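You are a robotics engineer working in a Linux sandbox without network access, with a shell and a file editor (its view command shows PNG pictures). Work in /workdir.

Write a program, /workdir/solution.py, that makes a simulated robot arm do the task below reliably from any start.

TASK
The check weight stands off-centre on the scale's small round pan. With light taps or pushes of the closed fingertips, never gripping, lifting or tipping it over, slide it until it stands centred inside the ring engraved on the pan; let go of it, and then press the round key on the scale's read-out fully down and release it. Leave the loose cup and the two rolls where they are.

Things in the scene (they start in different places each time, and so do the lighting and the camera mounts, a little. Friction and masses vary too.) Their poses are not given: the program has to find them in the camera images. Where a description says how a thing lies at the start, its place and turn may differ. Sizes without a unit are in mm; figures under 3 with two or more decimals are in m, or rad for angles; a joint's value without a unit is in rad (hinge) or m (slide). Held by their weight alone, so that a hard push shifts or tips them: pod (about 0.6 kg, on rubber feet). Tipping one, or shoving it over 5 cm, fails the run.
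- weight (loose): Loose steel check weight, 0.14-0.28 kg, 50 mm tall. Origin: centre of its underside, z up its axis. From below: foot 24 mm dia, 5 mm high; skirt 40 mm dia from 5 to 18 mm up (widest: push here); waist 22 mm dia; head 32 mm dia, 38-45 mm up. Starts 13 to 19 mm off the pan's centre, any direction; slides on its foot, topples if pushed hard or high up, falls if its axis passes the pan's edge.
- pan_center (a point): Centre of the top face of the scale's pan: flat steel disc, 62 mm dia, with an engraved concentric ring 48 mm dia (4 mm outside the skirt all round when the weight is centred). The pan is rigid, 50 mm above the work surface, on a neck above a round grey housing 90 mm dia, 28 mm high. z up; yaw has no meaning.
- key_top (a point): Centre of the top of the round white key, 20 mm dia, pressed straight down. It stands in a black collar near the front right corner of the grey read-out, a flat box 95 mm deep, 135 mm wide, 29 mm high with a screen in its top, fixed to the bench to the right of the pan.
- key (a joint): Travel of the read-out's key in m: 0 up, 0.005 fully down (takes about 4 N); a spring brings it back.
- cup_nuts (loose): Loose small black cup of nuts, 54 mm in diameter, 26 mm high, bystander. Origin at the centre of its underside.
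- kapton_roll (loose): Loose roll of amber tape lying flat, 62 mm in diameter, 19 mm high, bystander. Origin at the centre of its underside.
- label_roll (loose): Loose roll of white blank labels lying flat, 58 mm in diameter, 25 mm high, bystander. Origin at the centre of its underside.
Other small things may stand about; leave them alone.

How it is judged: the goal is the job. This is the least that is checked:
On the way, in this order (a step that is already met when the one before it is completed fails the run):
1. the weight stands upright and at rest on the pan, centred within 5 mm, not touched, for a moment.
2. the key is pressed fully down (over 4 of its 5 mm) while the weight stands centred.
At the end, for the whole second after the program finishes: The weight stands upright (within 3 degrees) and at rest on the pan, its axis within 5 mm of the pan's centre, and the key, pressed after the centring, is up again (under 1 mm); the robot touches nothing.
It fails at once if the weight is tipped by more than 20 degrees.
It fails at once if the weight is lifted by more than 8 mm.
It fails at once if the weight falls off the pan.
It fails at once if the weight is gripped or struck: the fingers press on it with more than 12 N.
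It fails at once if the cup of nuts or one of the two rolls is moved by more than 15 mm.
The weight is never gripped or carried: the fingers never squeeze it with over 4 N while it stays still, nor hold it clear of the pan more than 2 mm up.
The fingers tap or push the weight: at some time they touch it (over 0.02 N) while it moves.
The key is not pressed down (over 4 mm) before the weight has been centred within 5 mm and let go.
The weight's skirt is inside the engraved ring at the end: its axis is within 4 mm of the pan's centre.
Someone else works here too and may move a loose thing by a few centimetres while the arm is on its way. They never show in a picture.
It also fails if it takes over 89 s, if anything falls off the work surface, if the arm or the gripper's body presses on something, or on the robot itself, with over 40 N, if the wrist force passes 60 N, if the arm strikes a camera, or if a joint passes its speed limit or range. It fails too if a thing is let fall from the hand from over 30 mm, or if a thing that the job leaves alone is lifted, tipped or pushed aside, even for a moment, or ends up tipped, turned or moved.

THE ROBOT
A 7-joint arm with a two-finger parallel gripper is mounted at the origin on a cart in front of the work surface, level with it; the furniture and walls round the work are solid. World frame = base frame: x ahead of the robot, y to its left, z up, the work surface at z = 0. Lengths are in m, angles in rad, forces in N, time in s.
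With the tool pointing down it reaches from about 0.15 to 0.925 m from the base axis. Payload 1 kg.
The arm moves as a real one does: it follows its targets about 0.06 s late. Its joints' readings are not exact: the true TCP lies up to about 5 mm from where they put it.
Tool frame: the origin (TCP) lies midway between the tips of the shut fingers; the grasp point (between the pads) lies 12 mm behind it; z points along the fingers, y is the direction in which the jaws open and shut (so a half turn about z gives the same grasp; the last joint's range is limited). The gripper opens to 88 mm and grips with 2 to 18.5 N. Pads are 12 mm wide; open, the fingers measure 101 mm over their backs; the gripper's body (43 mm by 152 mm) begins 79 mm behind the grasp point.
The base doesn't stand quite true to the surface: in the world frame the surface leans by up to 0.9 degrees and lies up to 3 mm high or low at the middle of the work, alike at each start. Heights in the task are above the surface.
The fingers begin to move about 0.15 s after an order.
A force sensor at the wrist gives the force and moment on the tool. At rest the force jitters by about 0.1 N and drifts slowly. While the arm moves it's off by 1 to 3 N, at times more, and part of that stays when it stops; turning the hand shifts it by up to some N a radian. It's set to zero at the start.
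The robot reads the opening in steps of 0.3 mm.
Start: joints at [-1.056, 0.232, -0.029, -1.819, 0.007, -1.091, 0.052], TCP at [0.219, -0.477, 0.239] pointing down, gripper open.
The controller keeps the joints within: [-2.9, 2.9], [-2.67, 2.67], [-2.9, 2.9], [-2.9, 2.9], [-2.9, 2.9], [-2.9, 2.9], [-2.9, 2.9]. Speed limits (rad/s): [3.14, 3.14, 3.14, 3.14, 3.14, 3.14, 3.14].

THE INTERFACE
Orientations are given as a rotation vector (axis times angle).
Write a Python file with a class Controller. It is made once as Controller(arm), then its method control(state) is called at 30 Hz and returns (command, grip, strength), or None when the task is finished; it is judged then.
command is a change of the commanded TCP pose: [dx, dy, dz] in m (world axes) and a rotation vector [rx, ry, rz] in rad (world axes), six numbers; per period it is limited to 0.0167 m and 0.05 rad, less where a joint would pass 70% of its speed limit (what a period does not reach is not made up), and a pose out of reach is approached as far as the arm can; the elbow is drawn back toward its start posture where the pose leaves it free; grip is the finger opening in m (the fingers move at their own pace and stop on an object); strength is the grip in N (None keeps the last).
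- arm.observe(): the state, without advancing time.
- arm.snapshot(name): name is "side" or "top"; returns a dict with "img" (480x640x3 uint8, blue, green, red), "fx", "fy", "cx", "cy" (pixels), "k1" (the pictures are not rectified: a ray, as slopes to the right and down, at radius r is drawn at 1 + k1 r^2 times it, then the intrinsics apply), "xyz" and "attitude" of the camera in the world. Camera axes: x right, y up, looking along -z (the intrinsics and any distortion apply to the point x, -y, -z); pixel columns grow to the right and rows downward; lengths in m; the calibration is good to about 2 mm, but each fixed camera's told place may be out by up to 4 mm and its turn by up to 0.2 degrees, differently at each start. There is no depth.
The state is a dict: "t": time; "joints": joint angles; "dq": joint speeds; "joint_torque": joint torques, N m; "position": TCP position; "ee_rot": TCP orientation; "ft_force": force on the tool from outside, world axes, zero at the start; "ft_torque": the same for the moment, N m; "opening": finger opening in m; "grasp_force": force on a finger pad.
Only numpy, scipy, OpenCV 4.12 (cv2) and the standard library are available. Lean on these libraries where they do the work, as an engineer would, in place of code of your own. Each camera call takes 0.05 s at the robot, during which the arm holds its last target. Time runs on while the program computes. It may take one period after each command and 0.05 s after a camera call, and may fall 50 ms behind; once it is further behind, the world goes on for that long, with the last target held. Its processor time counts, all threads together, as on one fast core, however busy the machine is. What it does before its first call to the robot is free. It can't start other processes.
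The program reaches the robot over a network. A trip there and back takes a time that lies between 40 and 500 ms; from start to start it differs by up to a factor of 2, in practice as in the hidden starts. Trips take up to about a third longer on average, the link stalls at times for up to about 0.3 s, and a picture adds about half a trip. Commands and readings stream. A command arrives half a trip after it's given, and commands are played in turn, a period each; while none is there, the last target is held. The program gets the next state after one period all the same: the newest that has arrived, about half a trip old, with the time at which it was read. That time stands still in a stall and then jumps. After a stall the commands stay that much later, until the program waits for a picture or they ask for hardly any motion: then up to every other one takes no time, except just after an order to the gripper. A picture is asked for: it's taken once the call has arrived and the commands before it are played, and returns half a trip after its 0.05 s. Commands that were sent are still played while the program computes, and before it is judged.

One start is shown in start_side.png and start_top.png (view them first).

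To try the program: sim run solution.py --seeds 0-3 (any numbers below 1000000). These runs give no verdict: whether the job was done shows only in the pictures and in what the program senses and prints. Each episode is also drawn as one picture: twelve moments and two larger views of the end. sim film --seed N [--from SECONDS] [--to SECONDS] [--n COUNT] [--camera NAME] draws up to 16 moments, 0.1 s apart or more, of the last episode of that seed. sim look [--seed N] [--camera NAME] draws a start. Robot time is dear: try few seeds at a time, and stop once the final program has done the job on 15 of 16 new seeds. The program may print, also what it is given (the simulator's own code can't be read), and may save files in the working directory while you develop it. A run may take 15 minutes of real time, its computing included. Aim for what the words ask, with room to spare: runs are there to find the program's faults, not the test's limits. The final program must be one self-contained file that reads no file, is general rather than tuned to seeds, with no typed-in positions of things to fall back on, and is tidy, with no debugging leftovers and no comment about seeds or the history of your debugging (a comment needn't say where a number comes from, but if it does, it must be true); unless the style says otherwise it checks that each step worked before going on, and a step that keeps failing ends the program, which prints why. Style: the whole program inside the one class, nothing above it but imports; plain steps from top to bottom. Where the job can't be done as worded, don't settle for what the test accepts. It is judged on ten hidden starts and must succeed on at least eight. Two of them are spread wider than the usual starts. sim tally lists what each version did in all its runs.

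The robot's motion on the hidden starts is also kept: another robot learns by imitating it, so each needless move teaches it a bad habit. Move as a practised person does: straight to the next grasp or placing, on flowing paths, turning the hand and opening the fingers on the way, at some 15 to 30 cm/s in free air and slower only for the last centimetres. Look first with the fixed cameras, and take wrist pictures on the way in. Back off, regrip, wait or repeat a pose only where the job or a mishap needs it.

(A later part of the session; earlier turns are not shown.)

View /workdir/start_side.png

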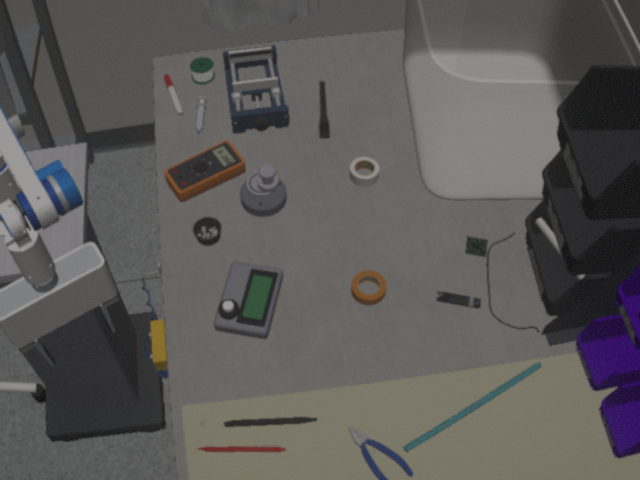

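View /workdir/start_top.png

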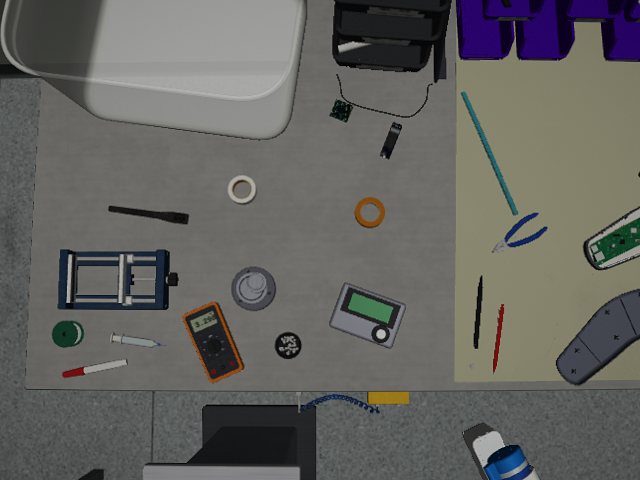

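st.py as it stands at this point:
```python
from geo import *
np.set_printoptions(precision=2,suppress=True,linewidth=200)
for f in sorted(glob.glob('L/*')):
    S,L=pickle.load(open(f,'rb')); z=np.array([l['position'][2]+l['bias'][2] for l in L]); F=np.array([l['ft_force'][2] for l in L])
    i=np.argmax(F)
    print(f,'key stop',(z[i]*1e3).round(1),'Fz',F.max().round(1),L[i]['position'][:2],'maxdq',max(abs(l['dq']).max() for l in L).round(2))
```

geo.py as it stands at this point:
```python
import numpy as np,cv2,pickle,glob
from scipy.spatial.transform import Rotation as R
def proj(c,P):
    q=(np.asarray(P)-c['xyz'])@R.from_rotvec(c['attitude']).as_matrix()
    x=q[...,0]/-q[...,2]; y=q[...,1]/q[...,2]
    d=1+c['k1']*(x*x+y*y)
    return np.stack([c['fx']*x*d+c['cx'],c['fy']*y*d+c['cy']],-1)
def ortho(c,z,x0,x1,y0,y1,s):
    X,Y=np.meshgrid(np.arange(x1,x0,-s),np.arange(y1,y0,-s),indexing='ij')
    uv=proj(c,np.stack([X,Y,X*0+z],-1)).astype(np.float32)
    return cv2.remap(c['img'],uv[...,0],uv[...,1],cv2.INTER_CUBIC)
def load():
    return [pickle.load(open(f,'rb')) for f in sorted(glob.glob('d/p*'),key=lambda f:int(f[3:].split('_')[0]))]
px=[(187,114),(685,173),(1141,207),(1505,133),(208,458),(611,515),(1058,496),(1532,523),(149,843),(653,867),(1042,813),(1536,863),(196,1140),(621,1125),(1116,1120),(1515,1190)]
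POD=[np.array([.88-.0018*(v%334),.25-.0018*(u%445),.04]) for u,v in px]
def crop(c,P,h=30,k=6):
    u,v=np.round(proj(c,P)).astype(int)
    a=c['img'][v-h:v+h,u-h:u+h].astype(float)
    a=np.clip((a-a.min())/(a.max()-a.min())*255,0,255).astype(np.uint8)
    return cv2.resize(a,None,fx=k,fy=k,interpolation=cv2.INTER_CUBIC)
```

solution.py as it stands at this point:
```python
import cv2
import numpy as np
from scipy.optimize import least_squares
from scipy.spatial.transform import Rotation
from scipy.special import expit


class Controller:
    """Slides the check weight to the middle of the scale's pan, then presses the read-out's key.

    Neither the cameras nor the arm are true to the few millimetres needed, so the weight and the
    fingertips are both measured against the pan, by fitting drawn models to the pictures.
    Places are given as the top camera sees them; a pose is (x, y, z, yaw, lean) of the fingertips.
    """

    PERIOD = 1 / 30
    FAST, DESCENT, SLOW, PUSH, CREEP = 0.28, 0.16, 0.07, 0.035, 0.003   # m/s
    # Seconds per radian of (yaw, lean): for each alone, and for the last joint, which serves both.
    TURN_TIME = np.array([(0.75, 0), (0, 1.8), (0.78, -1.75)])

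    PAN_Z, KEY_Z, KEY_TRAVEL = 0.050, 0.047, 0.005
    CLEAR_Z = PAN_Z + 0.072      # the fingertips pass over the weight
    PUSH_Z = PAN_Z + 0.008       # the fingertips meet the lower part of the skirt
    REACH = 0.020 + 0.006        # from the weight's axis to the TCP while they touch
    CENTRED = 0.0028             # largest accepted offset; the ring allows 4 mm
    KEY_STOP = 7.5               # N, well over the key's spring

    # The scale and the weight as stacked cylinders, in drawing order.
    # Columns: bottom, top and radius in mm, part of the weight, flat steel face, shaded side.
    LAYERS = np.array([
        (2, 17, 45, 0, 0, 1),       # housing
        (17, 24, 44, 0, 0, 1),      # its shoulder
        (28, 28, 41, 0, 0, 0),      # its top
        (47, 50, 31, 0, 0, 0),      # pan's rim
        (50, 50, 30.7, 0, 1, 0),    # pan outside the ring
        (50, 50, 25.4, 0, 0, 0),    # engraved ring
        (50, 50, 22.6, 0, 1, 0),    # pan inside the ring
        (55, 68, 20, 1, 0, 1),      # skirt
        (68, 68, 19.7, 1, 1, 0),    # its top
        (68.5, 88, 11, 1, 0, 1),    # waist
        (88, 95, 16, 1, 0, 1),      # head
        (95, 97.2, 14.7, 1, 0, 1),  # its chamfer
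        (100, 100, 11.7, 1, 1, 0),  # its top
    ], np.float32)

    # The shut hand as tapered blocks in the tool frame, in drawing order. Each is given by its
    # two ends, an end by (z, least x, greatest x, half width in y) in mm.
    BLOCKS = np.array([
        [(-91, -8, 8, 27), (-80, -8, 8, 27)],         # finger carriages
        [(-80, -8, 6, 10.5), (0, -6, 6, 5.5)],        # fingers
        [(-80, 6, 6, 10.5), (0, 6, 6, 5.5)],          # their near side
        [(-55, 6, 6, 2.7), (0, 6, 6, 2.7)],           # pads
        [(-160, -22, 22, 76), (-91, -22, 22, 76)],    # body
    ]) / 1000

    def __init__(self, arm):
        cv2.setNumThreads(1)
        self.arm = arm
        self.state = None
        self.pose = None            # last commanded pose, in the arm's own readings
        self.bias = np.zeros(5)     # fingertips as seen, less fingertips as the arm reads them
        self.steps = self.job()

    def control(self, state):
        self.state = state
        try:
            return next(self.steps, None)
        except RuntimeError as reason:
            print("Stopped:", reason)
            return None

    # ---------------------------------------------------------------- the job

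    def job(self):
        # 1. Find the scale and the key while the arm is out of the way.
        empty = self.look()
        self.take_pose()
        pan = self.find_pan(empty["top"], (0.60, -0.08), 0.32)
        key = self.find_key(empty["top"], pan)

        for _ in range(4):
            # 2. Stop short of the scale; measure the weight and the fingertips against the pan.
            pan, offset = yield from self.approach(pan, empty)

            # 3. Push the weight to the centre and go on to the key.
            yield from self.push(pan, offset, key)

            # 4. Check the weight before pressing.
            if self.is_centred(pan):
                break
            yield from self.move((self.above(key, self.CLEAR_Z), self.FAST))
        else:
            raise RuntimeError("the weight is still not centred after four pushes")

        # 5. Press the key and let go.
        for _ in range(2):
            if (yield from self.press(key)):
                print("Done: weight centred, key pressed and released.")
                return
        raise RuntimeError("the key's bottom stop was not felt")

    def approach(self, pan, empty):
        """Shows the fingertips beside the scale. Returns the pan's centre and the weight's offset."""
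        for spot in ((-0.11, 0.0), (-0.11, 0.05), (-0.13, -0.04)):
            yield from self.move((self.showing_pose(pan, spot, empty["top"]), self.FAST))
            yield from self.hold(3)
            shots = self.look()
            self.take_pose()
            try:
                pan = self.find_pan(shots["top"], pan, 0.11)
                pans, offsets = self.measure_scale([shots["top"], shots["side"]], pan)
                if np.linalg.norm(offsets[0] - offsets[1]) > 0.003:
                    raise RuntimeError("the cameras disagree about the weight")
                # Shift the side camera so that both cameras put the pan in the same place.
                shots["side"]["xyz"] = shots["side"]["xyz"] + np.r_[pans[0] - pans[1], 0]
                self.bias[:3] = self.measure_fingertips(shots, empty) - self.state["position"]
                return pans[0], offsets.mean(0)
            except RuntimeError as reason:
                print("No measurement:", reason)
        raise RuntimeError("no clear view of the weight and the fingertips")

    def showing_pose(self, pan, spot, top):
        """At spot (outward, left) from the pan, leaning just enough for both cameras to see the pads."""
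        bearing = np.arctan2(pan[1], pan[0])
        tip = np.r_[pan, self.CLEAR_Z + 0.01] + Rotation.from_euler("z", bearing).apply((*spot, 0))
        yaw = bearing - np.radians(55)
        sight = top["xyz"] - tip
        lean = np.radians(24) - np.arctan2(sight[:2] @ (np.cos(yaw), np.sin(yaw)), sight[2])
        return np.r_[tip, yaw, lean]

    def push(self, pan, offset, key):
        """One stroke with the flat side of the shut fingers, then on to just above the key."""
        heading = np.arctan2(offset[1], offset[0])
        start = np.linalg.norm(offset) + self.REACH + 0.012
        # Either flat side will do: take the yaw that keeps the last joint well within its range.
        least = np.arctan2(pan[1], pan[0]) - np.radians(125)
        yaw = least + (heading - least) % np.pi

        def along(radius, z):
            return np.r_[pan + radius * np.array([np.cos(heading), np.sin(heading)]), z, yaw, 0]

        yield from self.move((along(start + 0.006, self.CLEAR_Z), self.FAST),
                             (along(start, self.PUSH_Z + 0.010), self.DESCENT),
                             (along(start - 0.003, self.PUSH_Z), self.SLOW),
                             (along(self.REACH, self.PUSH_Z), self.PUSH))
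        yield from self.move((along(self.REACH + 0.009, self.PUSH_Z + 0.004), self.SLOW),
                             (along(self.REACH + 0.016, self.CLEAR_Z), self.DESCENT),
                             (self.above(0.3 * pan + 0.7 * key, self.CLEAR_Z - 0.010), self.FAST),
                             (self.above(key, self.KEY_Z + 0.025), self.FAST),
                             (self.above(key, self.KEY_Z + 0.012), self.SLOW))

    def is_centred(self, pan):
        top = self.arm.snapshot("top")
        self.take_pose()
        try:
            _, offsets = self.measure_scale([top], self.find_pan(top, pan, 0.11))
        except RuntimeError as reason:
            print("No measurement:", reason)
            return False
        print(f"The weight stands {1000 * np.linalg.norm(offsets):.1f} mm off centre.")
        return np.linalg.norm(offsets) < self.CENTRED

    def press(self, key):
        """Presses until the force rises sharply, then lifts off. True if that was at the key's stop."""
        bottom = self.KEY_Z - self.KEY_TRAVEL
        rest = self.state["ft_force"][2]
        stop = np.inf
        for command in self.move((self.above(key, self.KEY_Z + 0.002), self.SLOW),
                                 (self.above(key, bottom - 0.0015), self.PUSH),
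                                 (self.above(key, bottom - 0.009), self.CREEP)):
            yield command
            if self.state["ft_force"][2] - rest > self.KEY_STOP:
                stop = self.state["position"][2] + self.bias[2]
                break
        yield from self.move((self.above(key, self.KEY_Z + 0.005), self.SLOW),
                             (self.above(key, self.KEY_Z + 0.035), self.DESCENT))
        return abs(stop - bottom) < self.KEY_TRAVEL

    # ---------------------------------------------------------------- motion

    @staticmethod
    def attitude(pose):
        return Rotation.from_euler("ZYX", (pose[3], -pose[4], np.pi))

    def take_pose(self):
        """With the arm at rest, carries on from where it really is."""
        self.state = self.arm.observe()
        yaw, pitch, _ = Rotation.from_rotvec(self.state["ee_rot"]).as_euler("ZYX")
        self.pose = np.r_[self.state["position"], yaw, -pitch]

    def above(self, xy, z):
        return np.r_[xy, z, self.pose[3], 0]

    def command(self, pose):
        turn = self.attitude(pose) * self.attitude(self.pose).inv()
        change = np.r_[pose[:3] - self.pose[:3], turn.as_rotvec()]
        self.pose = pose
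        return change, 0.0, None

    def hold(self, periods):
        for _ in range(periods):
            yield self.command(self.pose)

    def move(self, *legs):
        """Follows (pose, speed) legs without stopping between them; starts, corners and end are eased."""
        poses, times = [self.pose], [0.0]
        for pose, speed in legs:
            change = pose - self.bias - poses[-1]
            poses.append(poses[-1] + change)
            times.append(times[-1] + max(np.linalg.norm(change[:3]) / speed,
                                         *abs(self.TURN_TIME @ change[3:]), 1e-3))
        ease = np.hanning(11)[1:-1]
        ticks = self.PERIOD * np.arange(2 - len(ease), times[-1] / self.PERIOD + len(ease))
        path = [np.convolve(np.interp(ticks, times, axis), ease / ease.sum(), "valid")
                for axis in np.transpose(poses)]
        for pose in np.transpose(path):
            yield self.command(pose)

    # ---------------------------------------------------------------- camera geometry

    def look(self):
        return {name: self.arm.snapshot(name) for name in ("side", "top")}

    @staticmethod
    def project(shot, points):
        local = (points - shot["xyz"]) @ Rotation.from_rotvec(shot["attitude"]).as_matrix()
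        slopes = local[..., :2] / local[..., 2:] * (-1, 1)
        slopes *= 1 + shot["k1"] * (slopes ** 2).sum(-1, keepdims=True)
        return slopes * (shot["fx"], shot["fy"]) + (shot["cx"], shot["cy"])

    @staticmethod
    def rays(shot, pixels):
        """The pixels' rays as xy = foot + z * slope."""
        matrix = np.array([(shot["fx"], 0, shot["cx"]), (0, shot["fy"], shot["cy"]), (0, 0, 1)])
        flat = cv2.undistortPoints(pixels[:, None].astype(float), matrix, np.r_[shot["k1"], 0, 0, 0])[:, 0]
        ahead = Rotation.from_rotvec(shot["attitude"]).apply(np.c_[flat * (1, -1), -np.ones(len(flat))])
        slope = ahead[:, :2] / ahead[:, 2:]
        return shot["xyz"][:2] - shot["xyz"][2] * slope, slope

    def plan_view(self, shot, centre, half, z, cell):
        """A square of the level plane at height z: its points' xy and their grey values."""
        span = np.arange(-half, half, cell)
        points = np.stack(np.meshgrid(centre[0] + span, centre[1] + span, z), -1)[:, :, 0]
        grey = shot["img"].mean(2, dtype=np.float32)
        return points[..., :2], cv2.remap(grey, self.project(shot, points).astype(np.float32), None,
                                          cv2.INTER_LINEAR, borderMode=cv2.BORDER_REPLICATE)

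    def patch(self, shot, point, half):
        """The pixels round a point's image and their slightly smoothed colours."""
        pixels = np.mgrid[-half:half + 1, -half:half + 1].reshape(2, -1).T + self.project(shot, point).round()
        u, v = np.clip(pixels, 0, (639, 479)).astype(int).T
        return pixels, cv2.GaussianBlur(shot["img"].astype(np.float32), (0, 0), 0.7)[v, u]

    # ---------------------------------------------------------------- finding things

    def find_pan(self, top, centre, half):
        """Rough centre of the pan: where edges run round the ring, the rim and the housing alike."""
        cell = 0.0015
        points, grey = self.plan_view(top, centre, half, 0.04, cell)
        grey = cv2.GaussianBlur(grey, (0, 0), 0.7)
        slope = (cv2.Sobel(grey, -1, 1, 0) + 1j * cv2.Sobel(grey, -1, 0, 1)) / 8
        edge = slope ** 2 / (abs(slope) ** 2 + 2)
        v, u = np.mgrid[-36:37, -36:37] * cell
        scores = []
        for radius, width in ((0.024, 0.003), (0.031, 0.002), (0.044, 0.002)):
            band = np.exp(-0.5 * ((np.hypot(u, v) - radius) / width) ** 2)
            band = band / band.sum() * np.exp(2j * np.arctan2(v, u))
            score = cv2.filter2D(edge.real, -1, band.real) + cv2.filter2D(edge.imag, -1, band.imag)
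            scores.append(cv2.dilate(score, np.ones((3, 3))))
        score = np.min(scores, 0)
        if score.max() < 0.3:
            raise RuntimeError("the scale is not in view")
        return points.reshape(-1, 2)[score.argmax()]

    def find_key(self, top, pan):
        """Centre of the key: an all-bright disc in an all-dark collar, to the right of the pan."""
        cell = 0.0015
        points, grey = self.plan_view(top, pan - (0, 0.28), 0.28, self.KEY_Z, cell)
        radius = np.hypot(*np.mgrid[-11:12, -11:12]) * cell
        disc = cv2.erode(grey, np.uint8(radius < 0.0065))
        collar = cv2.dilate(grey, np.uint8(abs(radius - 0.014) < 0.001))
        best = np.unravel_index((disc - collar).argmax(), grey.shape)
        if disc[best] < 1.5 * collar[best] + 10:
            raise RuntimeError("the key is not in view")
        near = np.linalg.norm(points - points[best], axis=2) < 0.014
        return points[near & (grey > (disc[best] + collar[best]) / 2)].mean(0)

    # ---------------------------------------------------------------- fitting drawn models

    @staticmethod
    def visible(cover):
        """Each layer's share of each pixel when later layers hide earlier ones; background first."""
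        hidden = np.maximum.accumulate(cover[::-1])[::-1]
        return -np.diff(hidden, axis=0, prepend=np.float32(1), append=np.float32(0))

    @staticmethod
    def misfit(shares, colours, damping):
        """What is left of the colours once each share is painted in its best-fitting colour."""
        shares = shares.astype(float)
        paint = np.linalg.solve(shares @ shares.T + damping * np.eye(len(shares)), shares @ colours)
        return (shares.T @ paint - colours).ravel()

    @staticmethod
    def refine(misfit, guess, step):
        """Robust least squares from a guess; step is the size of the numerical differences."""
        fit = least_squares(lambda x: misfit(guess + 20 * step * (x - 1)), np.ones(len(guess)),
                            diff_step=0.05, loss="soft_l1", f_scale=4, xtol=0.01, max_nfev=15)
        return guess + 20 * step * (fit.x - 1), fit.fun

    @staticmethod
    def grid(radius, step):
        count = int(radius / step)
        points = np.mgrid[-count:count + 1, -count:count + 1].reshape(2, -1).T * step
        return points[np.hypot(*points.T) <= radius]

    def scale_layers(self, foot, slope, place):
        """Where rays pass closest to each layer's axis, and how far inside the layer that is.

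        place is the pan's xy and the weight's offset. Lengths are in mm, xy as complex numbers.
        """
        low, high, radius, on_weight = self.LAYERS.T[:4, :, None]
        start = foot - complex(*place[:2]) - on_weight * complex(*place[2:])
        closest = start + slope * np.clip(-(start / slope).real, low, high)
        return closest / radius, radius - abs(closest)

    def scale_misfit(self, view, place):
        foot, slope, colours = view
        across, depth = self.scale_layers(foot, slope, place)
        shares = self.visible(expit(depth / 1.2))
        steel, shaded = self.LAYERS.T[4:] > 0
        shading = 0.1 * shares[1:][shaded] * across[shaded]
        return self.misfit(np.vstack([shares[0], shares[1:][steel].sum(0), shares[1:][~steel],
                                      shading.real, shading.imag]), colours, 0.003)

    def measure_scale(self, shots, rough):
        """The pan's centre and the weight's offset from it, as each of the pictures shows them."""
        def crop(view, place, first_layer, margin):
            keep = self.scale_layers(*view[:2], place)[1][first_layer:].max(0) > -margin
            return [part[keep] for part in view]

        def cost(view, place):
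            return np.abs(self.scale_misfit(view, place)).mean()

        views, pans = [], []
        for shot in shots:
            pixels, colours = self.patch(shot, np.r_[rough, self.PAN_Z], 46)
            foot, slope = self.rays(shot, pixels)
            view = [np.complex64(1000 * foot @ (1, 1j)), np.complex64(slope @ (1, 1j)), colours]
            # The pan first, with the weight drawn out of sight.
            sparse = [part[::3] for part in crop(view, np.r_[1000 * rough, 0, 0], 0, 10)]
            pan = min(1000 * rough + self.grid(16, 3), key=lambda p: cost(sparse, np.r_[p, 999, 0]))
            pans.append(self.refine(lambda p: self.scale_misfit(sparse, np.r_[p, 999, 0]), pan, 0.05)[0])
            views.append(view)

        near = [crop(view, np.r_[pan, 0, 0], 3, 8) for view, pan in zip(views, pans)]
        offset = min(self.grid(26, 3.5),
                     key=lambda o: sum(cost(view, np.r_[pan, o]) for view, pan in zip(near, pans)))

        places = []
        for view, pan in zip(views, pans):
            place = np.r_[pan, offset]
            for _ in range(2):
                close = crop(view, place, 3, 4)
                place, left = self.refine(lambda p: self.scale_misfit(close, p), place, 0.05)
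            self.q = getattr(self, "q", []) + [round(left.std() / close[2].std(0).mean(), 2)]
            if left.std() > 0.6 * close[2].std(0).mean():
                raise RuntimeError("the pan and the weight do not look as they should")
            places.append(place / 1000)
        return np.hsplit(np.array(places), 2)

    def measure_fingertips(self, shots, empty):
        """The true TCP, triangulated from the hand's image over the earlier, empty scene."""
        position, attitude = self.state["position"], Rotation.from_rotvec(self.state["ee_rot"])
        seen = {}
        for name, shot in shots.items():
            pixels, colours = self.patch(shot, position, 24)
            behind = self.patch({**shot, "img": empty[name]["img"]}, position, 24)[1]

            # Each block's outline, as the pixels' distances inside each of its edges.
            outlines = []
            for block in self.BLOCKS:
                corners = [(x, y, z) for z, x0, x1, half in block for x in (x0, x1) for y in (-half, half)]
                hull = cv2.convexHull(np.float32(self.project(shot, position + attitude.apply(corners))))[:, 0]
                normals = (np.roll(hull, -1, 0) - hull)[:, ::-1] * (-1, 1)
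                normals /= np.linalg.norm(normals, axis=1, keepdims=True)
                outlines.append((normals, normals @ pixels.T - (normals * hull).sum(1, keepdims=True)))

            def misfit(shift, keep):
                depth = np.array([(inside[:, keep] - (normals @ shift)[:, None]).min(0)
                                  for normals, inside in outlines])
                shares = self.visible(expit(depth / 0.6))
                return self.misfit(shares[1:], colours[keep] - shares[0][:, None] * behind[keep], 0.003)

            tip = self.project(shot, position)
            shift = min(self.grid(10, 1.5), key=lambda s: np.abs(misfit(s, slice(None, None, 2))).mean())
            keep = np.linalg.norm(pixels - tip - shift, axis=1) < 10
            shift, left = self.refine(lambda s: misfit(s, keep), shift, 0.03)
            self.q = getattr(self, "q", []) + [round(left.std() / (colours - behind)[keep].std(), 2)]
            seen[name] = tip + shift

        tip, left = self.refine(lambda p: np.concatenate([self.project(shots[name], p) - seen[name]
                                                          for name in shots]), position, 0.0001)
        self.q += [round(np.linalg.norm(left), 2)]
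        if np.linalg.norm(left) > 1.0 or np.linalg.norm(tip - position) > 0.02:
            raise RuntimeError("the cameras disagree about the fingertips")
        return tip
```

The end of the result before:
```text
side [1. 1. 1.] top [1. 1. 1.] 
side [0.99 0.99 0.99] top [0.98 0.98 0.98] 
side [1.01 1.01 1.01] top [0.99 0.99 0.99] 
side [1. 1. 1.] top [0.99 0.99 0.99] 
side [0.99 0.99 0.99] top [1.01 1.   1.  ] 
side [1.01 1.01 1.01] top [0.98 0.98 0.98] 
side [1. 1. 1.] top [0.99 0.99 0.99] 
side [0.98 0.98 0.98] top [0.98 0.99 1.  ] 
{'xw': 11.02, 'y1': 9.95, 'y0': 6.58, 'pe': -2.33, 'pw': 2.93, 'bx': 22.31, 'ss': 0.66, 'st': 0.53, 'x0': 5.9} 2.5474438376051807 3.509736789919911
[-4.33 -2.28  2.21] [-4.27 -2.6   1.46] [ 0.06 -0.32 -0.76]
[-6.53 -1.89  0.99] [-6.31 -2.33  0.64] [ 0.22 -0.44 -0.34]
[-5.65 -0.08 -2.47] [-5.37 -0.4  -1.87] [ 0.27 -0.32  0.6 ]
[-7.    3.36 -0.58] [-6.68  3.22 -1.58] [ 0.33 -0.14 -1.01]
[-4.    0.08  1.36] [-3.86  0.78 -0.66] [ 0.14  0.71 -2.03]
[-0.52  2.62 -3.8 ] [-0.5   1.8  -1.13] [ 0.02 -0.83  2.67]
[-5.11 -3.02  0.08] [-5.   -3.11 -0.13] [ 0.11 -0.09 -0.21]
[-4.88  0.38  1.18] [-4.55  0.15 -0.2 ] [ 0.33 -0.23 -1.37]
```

```bash
cd /workdir; python3 - <<'E'
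s=open('solution.py').read()
def rep(a,b):
    global s
    assert s.count(a)==1,a
    s=s.replace(a,b)
i,j=s.index("        [(-91, -8, 8, 27)"),s.index("        [(-160,")
s=s[:i]+'''        [(-80, -11, 11, 10), (0, -6, 6, 6.5)],        # fingers
        [(-80, 11, 11, 10), (0, 6, 6, 6.5)],          # their near side
        [(-55, 6, 6, 2.9), (-2.3, 6, 6, 2.9)],        # pads
'''+s[j:]
rep('''                shares = self.visible(expit(depth / 0.6))
                return self.misfit(shares[1:], colours[keep] - shares[0][:, None] * behind[keep], 0.003)
''','''                bench, fingers, near_side, pads, body = self.visible(expit(depth / 0.6))
                return self.misfit(np.array([fingers + near_side, 0.1 * fingers, pads, body]),
                                   colours[keep] - bench[:, None] * behind[keep], 0.01)
''')
rep("bottom - 0.0015), self.PUSH","bottom + 0.0005), self.PUSH")
rep("KEY_STOP = 7.5 ","KEY_STOP = 7.0 ")
open('solution.py','w').write(s)
E
cat solution.py wrap.txt > dev.py; sim run dev.py --seeds 20-29 | grep -v drawn; python3 st.py
```

```text
seed 20: ran (14.98 s, 0.66 s of it while the program computed)
  peaks (forces smoothed over 0.04 s; joint_speed as a share of its limit): {'wrist_N': 13.56, 'joint_speed': 0.49}
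  printed:
    t 4.5 pan [471.63 -95.82 474.6  -96.45] off [-14.98  -6.09 -14.6   -5.92]
    t 10.8 pan [471.6  -95.84] off [0.68 0.1 ]
    The weight stands 0.7 mm off centre.
    Done: weight centred, key pressed and released.
    468363 bias [-6.35 -4.23 -2.59] [0.23 0.46 0.16 0.31 0.33 0.25]
seed 21: ran (16.91 s, 0.62 s of it while the program computed)
  peaks (forces smoothed over 0.04 s; joint_speed as a share of its limit): {'wrist_N': 14.47, 'joint_speed': 0.39}
  printed:
    t 5.4 pan [666.67 -33.37 659.74 -40.84] off [14.57  4.14 14.61  3.91]
    t 12.3 pan [666.49 -33.44] off [0.94 0.66]
    The weight stands 1.1 mm off centre.
    Done: weight centred, key pressed and released.
    470666 bias [-0.63  4.25 -0.89] [0.31 0.17 0.09 0.17 0.04 0.35]
seed 22: ran (15.05 s, 0.65 s of it while the program computed)
  peaks (forces smoothed over 0.04 s; joint_speed as a share of its limit): {'wrist_N': 24.16, 'joint_speed': 0.48}
  printed:
    t 4.7 pan [581.3  -88.22 582.54 -82.53] off [-11.97 -10.65 -11.93 -10.81]
    t 11.4 pan [581.46 -88.12] off [0.22 1.  ]
    The weight stands 1.0 mm off centre.
    Done: weight centred, key pressed and released.
    456758 bias [-6.05 -3.27 -0.21] [0.3  0.14 0.14 0.09 0.08 0.32]
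seed 23: ran (15.8 s, 0.65 s of it while the program computed)
  peaks (forces smoothed over 0.04 s; joint_speed as a share of its limit): {'wrist_N': 15.19, 'joint_speed': 0.38}
  printed:
    t 4.9 pan [686.98 -35.44 680.17 -33.07] off [13.24  7.56 13.25  7.6 ]
    t 12.0 pan [686.87 -35.49] off [0.91 0.68]
    The weight stands 1.1 mm off centre.
    Done: weight centred, key pressed and released.
    462839 bias [-3.89 -3.59  0.05] [0.23 0.15 0.08 0.11 0.22 0.26]
seed 24: ran (14.36 s, 0.66 s of it while the program computed)
  peaks (forces smoothed over 0.04 s; joint_speed as a share of its limit): {'wrist_N': 17.48, 'joint_speed': 0.43}
  printed:
    t 4.8 pan [ 584.68 -113.58  589.32 -121.95] off [-14.74  -0.37 -14.83  -0.38]
    t 10.7 pan [ 584.78 -113.64] off [0.43 0.79]
    The weight stands 0.9 mm off centre.
    Done: weight centred, key pressed and released.
    483457 bias [-6.67  4.38 -0.56] [0.25 0.17 0.16 0.25 0.04 0.28]
seed 25: ran (13.45 s, 0.69 s of it while the program computed)
  peaks (forces smoothed over 0.04 s; joint_speed as a share of its limit): {'wrist_N': 14.16, 'joint_speed': 0.46}
  printed:
    t 4.0 pan [467.16 -89.08 472.85 -80.91] off [-13.29  11.1  -14.04  11.83]
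    t 9.7 pan [467.42 -89.32] off [0.92 0.56]
    The weight stands 1.1 mm off centre.
    Done: weight centred, key pressed and released.
    453249 bias [-9.35 -1.79 -1.45] [0.36 0.48 0.1  0.14 0.67 0.39]
seed 26: ran (13.31 s, 0.66 s of it while the program computed)
  peaks (forces smoothed over 0.04 s; joint_speed as a share of its limit): {'wrist_N': 14.74, 'joint_speed': 0.42}
  printed:
    t 4.5 pan [ 517.42 -105.26  521.44 -113.7 ] off [ -3.5  -13.45  -3.36 -13.88]
    t 9.4 pan [ 517.46 -105.09] off [0.38 0.01]
    The weight stands 0.4 mm off centre.
    Done: weight centred, key pressed and released.
    466696 bias [-8.16  5.74 -2.39] [0.31 0.15 0.16 0.08 0.01 0.32]
seed 27: ran (12.87 s, 0.64 s of it while the program computed)
  peaks (forces smoothed over 0.04 s; joint_speed as a share of its limit): {'wrist_N': 16.27, 'joint_speed': 0.45}
  printed:
    t 4.3 pan [ 485.53 -102.05  482.5  -102.75] off [-3.44 12.89 -3.52 12.88]
    t 9.2 pan [ 485.58 -102.22] off [0.77 0.28]
    The weight stands 0.8 mm off centre.
    Done: weight centred, key pressed and released.
    475050 bias [-2.78  1.21 -1.94] [0.29 0.43 0.14 0.16 0.1  0.32]
seed 28: ran (14.01 s, 0.67 s of it while the program computed)
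  peaks (forces smoothed over 0.04 s; joint_speed as a share of its limit): {'wrist_N': 10.45, 'joint_speed': 0.42}
  printed:
    t 4.2 pan [576.78 -71.14 574.1  -77.59] off [17.17  4.75 17.42  4.15]
    t 10.4 pan [576.57 -71.21] off [0.63 1.17]
    The weight stands 1.3 mm off centre.
    Done: weight centred, key pressed and released.
    451279 bias [-5.03  3.92  0.1 ] [0.25 0.16 0.16 0.13 0.16 0.25]
seed 29: ran (15.41 s, 0.68 s of it while the program computed)
  peaks (forces smoothed over 0.04 s; joint_speed as a share of its limit): {'wrist_N': 13.7, 'joint_speed': 0.43}
  printed:
    t 5.3 pan [477.4  -81.88 480.   -79.33] off [-5.19 16.65 -5.56 16.85]
    t 10.9 pan [477.39 -81.91] off [1.04 0.57]
    The weight stands 1.2 mm off centre.
    Done: weight centred, key pressed and released.
    478176 bias [-7.41  0.56 -1.57] [0.23 0.43 0.09 0.13 0.35 0.28]
10 run
L/449657.pkl key stop 44.2 Fz 26.2 [ 0.47 -0.37] maxdq 1.66
L/451279.pkl key stop 41.7 Fz 10.1 [ 0.62 -0.36] maxdq 1.32
L/451666.pkl key stop 43.7 Fz 31.6 [ 0.43 -0.32] maxdq 1.07
L/453249.pkl key stop 41.4 Fz 13.2 [ 0.38 -0.38] maxdq 1.45
L/453547.pkl key stop 39.2 Fz 11.7 [ 0.51 -0.41] maxdq 1.26
L/456758.pkl key stop 43.3 Fz 23.4 [ 0.35 -0.32] maxdq 1.5
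L/457678.pkl key stop 41.0 Fz 12.9 [ 0.62 -0.35] maxdq 1.35
L/462839.pkl key stop 42.6 Fz 15.0 [ 0.42 -0.38] maxdq 1.2
L/464623.pkl key stop 43.8 Fz 30.2 [ 0.41 -0.36] maxdq 1.06
L/466696.pkl key stop 40.6 Fz 13.4 [ 0.38 -0.37] maxdq 1.32
L/468048.pkl key stop 39.6 Fz 14.2 [ 0.42 -0.3 ] maxdq 1.39
L/468363.pkl key stop 39.7 Fz 11.9 [ 0.53 -0.34] maxdq 1.55
L/470666.pkl key stop 40.5 Fz 13.5 [ 0.55 -0.41] maxdq 1.21
L/475050.pkl key stop 41.6 Fz 15.1 [ 0.4  -0.31] maxdq 1.42
L/478176.pkl key stop 40.0 Fz 12.6 [ 0.54 -0.39] maxdq 1.23
L/478234.pkl key stop 42.6 Fz 23.2 [ 0.39 -0.38] maxdq 0.99
L/480514.pkl key stop 43.4 Fz 22.5 [ 0.42 -0.39] maxdq 1.05
L/483457.pkl key stop 42.7 Fz 17.1 [ 0.46 -0.29] maxdq 1.36
```

```bash
cd /workdir; cat > vv.py <<'E'
from geo import *
from solution import Controller
np.set_printoptions(precision=2,suppress=True,linewidth=200)
C=Controller(None); t=[];u=[]
for f in sorted(glob.glob('L/*')):
    S,L=pickle.load(open(f,'rb')); p=C.find_pan(S[1][1],(.6,-.08),.32)
    P,O=C.measure_scale([S[1][1],S[0][1]],p); P2,O2=C.measure_scale([S[3][1],S[2][1]],p); print(f,np.abs(O-O2).max().round(4),end='; ')
    u.append(np.clip(128+ortho(S[-1][1],.02,.3,.85,-.5,.15,.0025).astype(int)-ortho(S[1][1],.02,.3,.85,-.5,.15,.0025),0,255).astype(np.uint8))
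    if f[2:8] in('468363','453249','475050'): t.append(np.hstack([crop(S[2][1],np.r_[p-[.03,0],.08],65,4),crop(S[3][1],np.r_[p-[.03,0],.05],65,4),crop(S[4][1],np.r_[p,.05],65,4)]))
cv2.imwrite('a.png',np.vstack(t)); cv2.imwrite('b.png',np.vstack([np.hstack(u[i:i+6]) for i in(0,6,12)]))
E
python3 vv.py
```

View /workdir/a.png

View /workdir/b.png

```text
L/449657.pkl 0.0001; L/451279.pkl 0.0001; L/451666.pkl 0.0001; L/453249.pkl 0.0001; L/453547.pkl 0.0001; L/456758.pkl 0.0; L/457678.pkl 0.0001; L/462839.pkl 0.0; L/464623.pkl 0.0001; L/466696.pkl 0.0001; L/468048.pkl 0.0001; L/468363.pkl 0.0001; L/470666.pkl 0.0001; L/475050.pkl 0.0001; L/478176.pkl 0.0; L/478234.pkl 0.0001; L/480514.pkl 0.0; L/483457.pkl 0.0;
```

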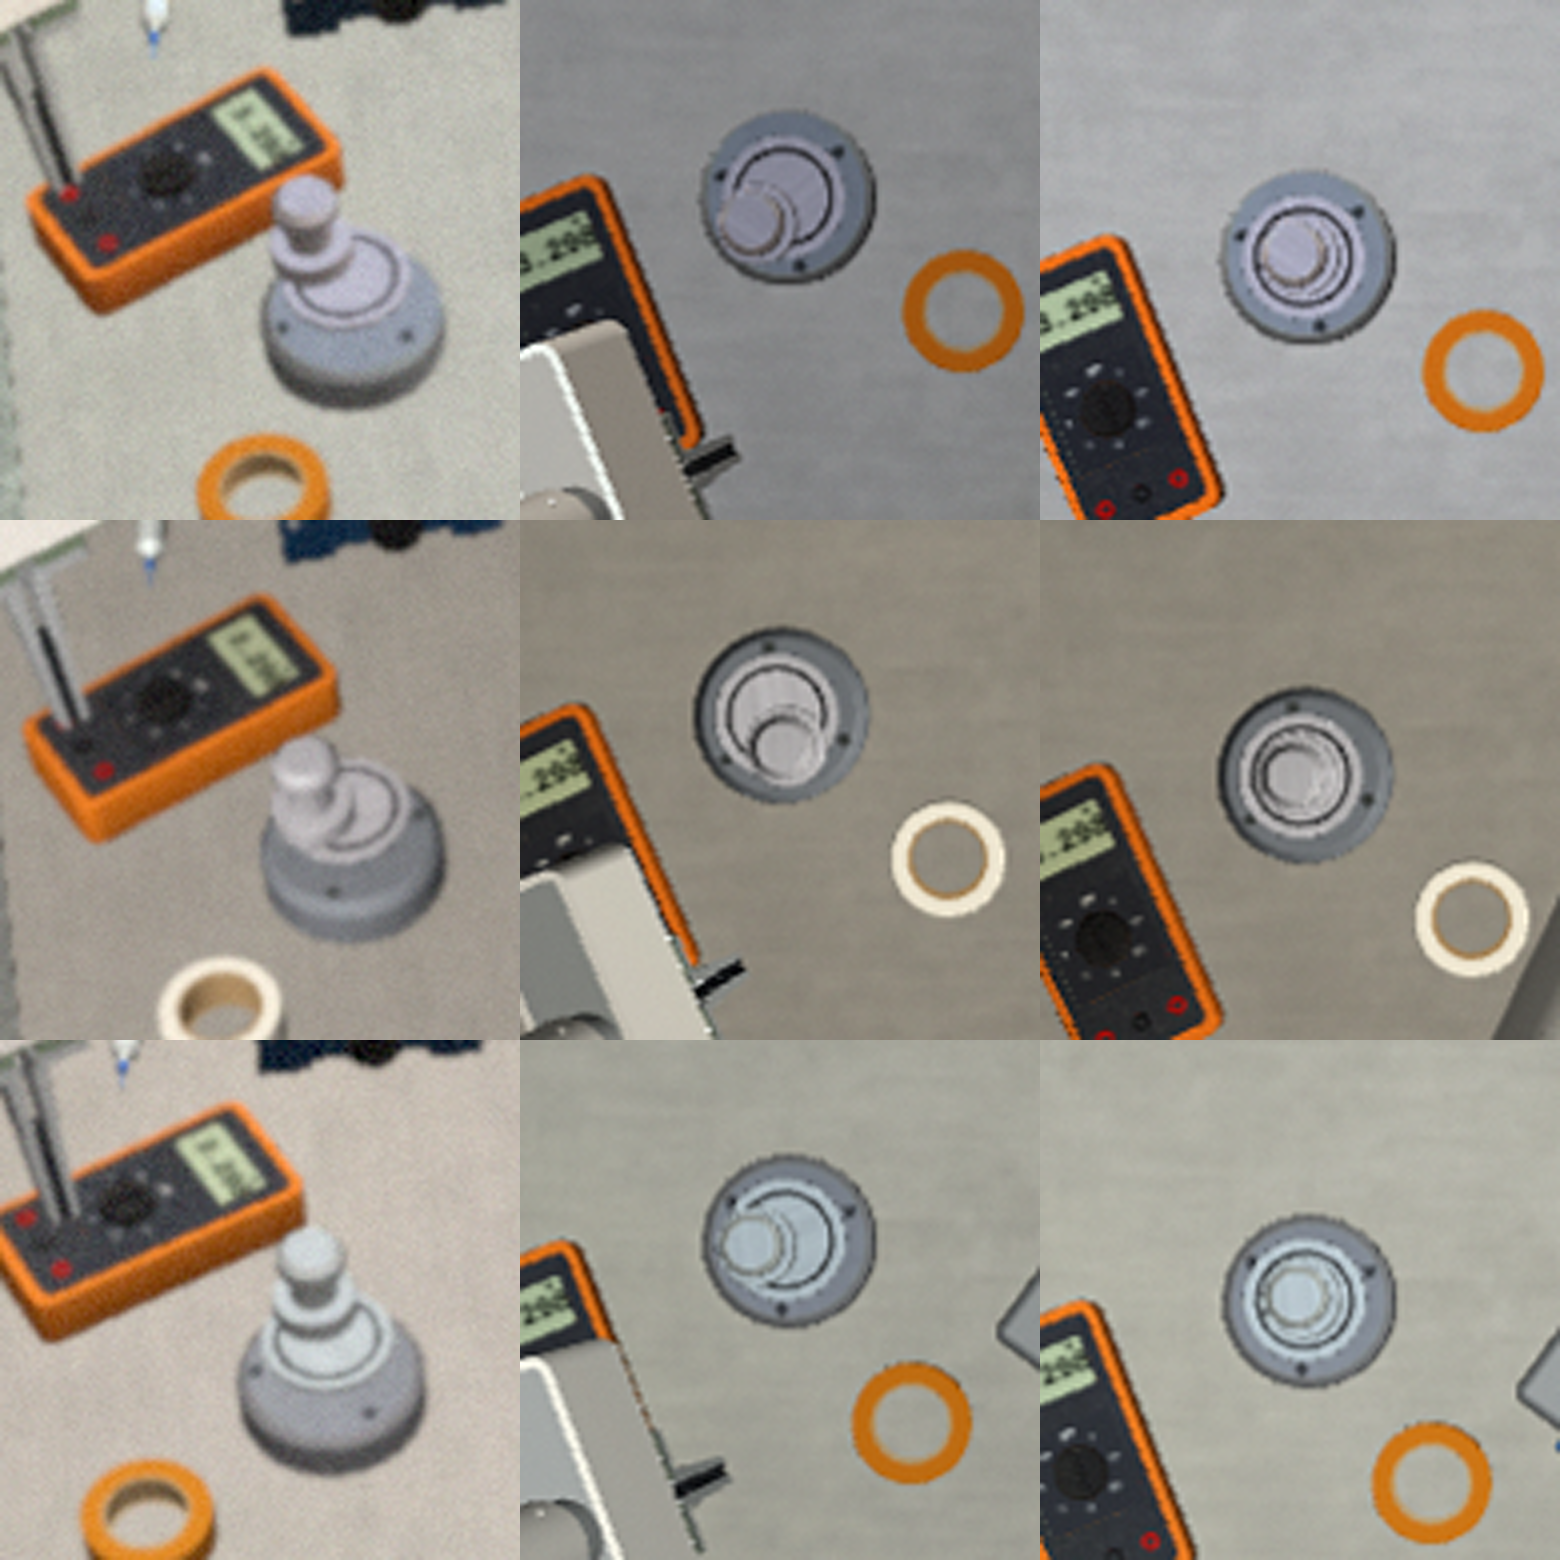

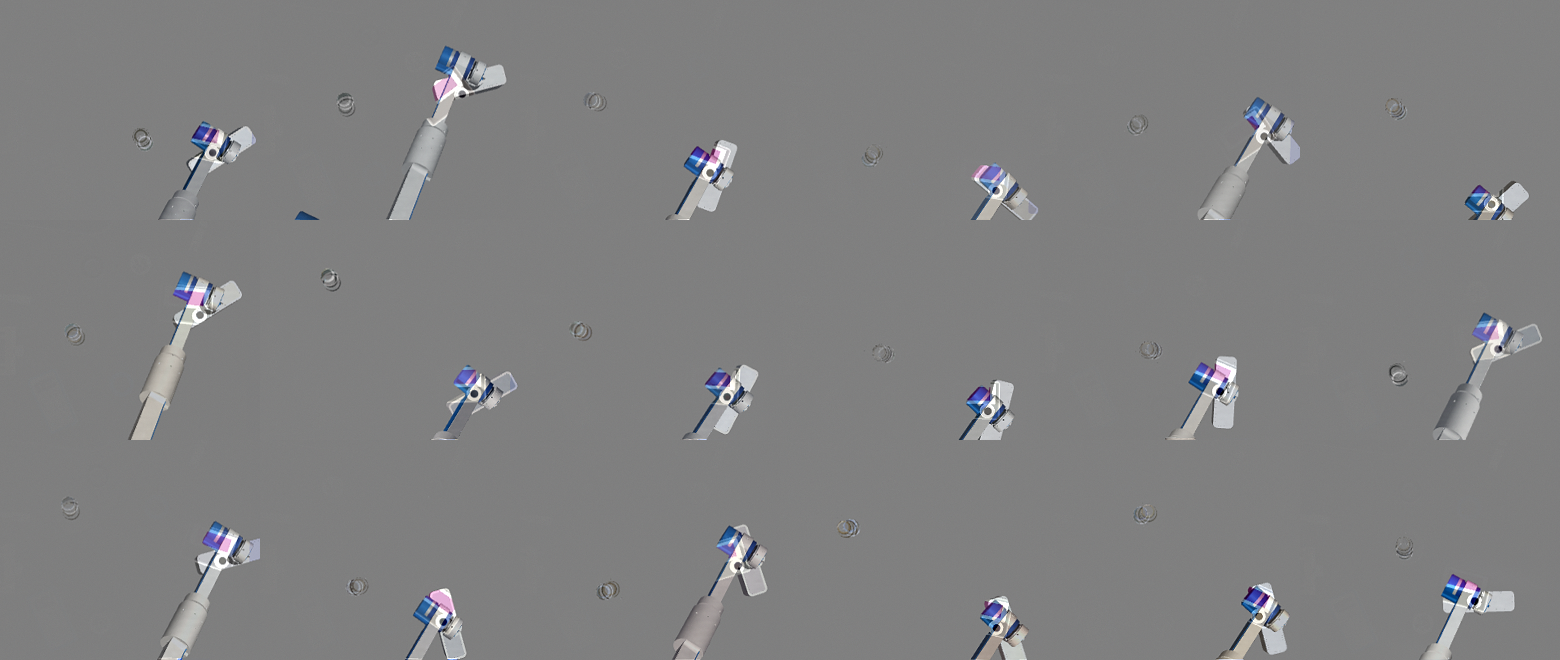

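```bash
cd /workdir; python3 - <<'E'
s=open('solution.py').read()
def rep(a,b):
    global s
    assert s.count(a)==1,a
    s=s.replace(a,b)
rep('''        def crop(view, place, first_layer, margin):
            keep = self.scale_layers(*view[:2], place)[1][first_layer:].max(0) > -margin
            return [part[keep] for part in view]
''','''        def crop(view, place, margin, inset):
            """The pixels within margin of the pan or the weight, and inset from the whole outline."""
            depth = self.scale_layers(*view[:2], place)[1]
            keep = (depth[3:].max(0) > -margin) & (depth.max(0) > inset)
            return [part[keep] for part in view]
''')
rep("np.r_[1000 * rough, 0, 0], 0, 10)]","np.r_[1000 * rough, 999, 0], 40, -8)]")
rep("crop(view, np.r_[pan, 0, 0], 3, 8)","crop(view, np.r_[pan, 999, 0], 8, 2)")
rep("crop(view, place, 3, 4)","crop(view, place, 4, 2)")
open('solution.py','w').write(s)
E
cat > t4.py <<'E'
from geo import *
import time
from solution import Controller
np.set_printoptions(precision=2,suppress=True,linewidth=200)
C=Controller(None); rng=np.random.default_rng(0)
sets=[(d['top0'],d['side0']) for d in load()[:3]+load()[11:]]
LL=[pickle.load(open(f,'rb'))[0] for f in sorted(glob.glob('L/*'))]
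sets+=[(S[3][1],S[2][1]) for S in LL]
df=[]
for top,side in sets:
    C.q=[]
    p=C.find_pan(top,(.6,-.08),.32); P,O=C.measure_scale([top,side],p); df.append((O[1]-O[0])*1e3); s=''
    for k in range(3):
        sh=[]
        for c,pp,o in zip((top,side),P,O):
            px,_=C.patch(c,np.r_[pp,.05],60); f,sl=C.rays(c,px)
            dep=C.scale_layers(1000*f@(1,1j),sl@(1,1j),np.r_[pp,o]*1e3)[1].max(0)
            im=c['img'].copy(); u,v=px[dep<-(2 if c is side else 15)].astype(int).T
            src=np.round(proj(c,[.4,.02,.03])-proj(c,np.r_[pp,.08])+rng.uniform(-30,30,2)).astype(int)
            im[v,u]=c['img'][(v+src[1]).clip(0,479),(u+src[0]).clip(0,639)]; sh.append({**c,'img':im})
        try:
            P2,O2=C.measure_scale(sh,C.find_pan(sh[0],p,.11)); s+=' %.1f'%(1e3*max(abs(P2-P).max(),abs(O2-O).max()))
        except RuntimeError as e: s+=' '+str(e)
    print(O[0]*1e3,df[-1],np.array(C.q[:2]),'clutter',s,max(C.q))
print(np.mean(df,0),np.std(df,0))
for S in LL:
    C.q=[];print(C.measure_scale([S[4][1]],C.find_pan(S[4][1],(.6,-.08),.32))[1]*1e3,np.array(C.q),end=' ')
E
OMP_NUM_THREADS=1 python3 t4.py
```

```text
[16.19 -4.89] [-0.09 -0.45] [0.26 0.19] clutter  0.0 the pan and the weight do not look as they should 0.0 0.67
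[14.28 -2.13] [0.09 0.18] [0.32 0.16] clutter  0.0 0.0 0.0 0.32
[-14.57  -9.61] [-0.17  0.58] [0.32 0.15] clutter  0.0 0.0 0.0 0.32
[17.63 -0.26] [ 0.28 -0.32] [0.26 0.16] clutter  0.0 0.0 0.0 0.26
[ 2.54 17.36] [-0.21 -0.05] [0.29 0.17] clutter  0.0 0.0 0.0 0.29
[ 5.52 15.54] [-0.14 -0.13] [0.31 0.19] clutter  0.0 0.0 0.0 0.31
[  9.69 -11.75] [-0.42 -0.57] [0.28 0.18] clutter  0.0 0.0 0.0 0.28
[13.84  6.67] [-0.06 -0.59] [0.24 0.16] clutter  0.0 0.0 0.0 0.24
[-14.55  -9.59] [-0.17  0.58] [0.32 0.15] clutter  0.0 0.0 0.0 0.32
[17.24  4.78] [ 0.16 -0.58] [0.25 0.15] clutter  0.0 0.0 0.0 0.25
[ 5.54 15.65] [ 0.08 -0.26] [0.39 0.17] clutter  0.0 0.0 0.0 0.39
[-13.28  11.1 ] [-0.47  0.82] [0.37 0.19] clutter  91.1 0.0 0.0 0.39
[-8.2  10.22] [-0.15  0.1 ] [0.29 0.16] clutter  0.0 0.0 0.0 0.29
[-9.32 -2.67] [-2.59 -8.09] [0.53 0.14] clutter  8.0 8.0 0.5 0.53
[12.47  8.06] [ 0.42 -0.53] [0.42 0.15] clutter  0.0 0.0 0.0 0.42
[13.22  7.64] [ 0.07 -0.21] [0.23 0.15] clutter  0.0 0.0 0.0 0.23
[ 7.14 13.87] [ 0.03 -0.05] [0.32 0.18] clutter  0.0 0.0 0.0 0.32
[ -3.5  -13.45] [ 0.14 -0.41] [0.31 0.16] clutter  31.4 0.0 0.0 0.49
[-0.63 -7.76] [0.81 2.49] [0.45 0.4 ] clutter  10.5 10.1 9.9 0.45
[-14.98  -6.09] [0.63 0.4 ] [0.23 0.32] clutter  0.1 0.1 0.0 0.32
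[14.59  4.17] [ 0.09 -0.56] [0.32 0.16] clutter  0.0 7.3 0.0 0.37
[-3.44 12.89] [-0.03 -0.12] [0.29 0.17] clutter  0.0 0.0 0.0 0.29
[-5.26 16.85] [-0.26  0.11] [0.23 0.17] clutter  0.0 0.0 0.0 0.23
[  4.28 -12.99] [-0.12 -0.11] [0.24 0.14] clutter  0.0 0.0 0.0 0.24
[-4.12 16.46] [-0.64  0.39] [0.28 0.17] clutter  0.0 0.0 0.0 0.28
[-14.74  -0.37] [-0.09 -0.05] [0.25 0.17] clutter  0.0 0.0 0.0 0.25
[-0.11 -0.29] [0.58 1.68]
[[ 0.76 -0.15]] [0.39] [[0.63 1.17]] [0.25] [[0.49 0.6 ]] [0.42] [[0.92 0.56]] [0.39] [[0.42 0.61]] [0.33] [[0.22 1.01]] [0.32] [[ 0.69 -0.04]] [0.44] [[0.91 0.68]] [0.26] [[0.77 1.07]] [0.35] [[0.38 0.01]] [0.32] [[ 1.39 -0.65]] [0.37] [[0.68 0.1 ]] [0.25] [[0.94 0.66]] [0.35] [[0.77 0.27]] [0.32] [[1.04 0.57]] [0.28] [[1.02 1.21]] [0.26] [[ 1.01 -0.41]] [0.31] [[0.43 0.79]] [0.28]
```

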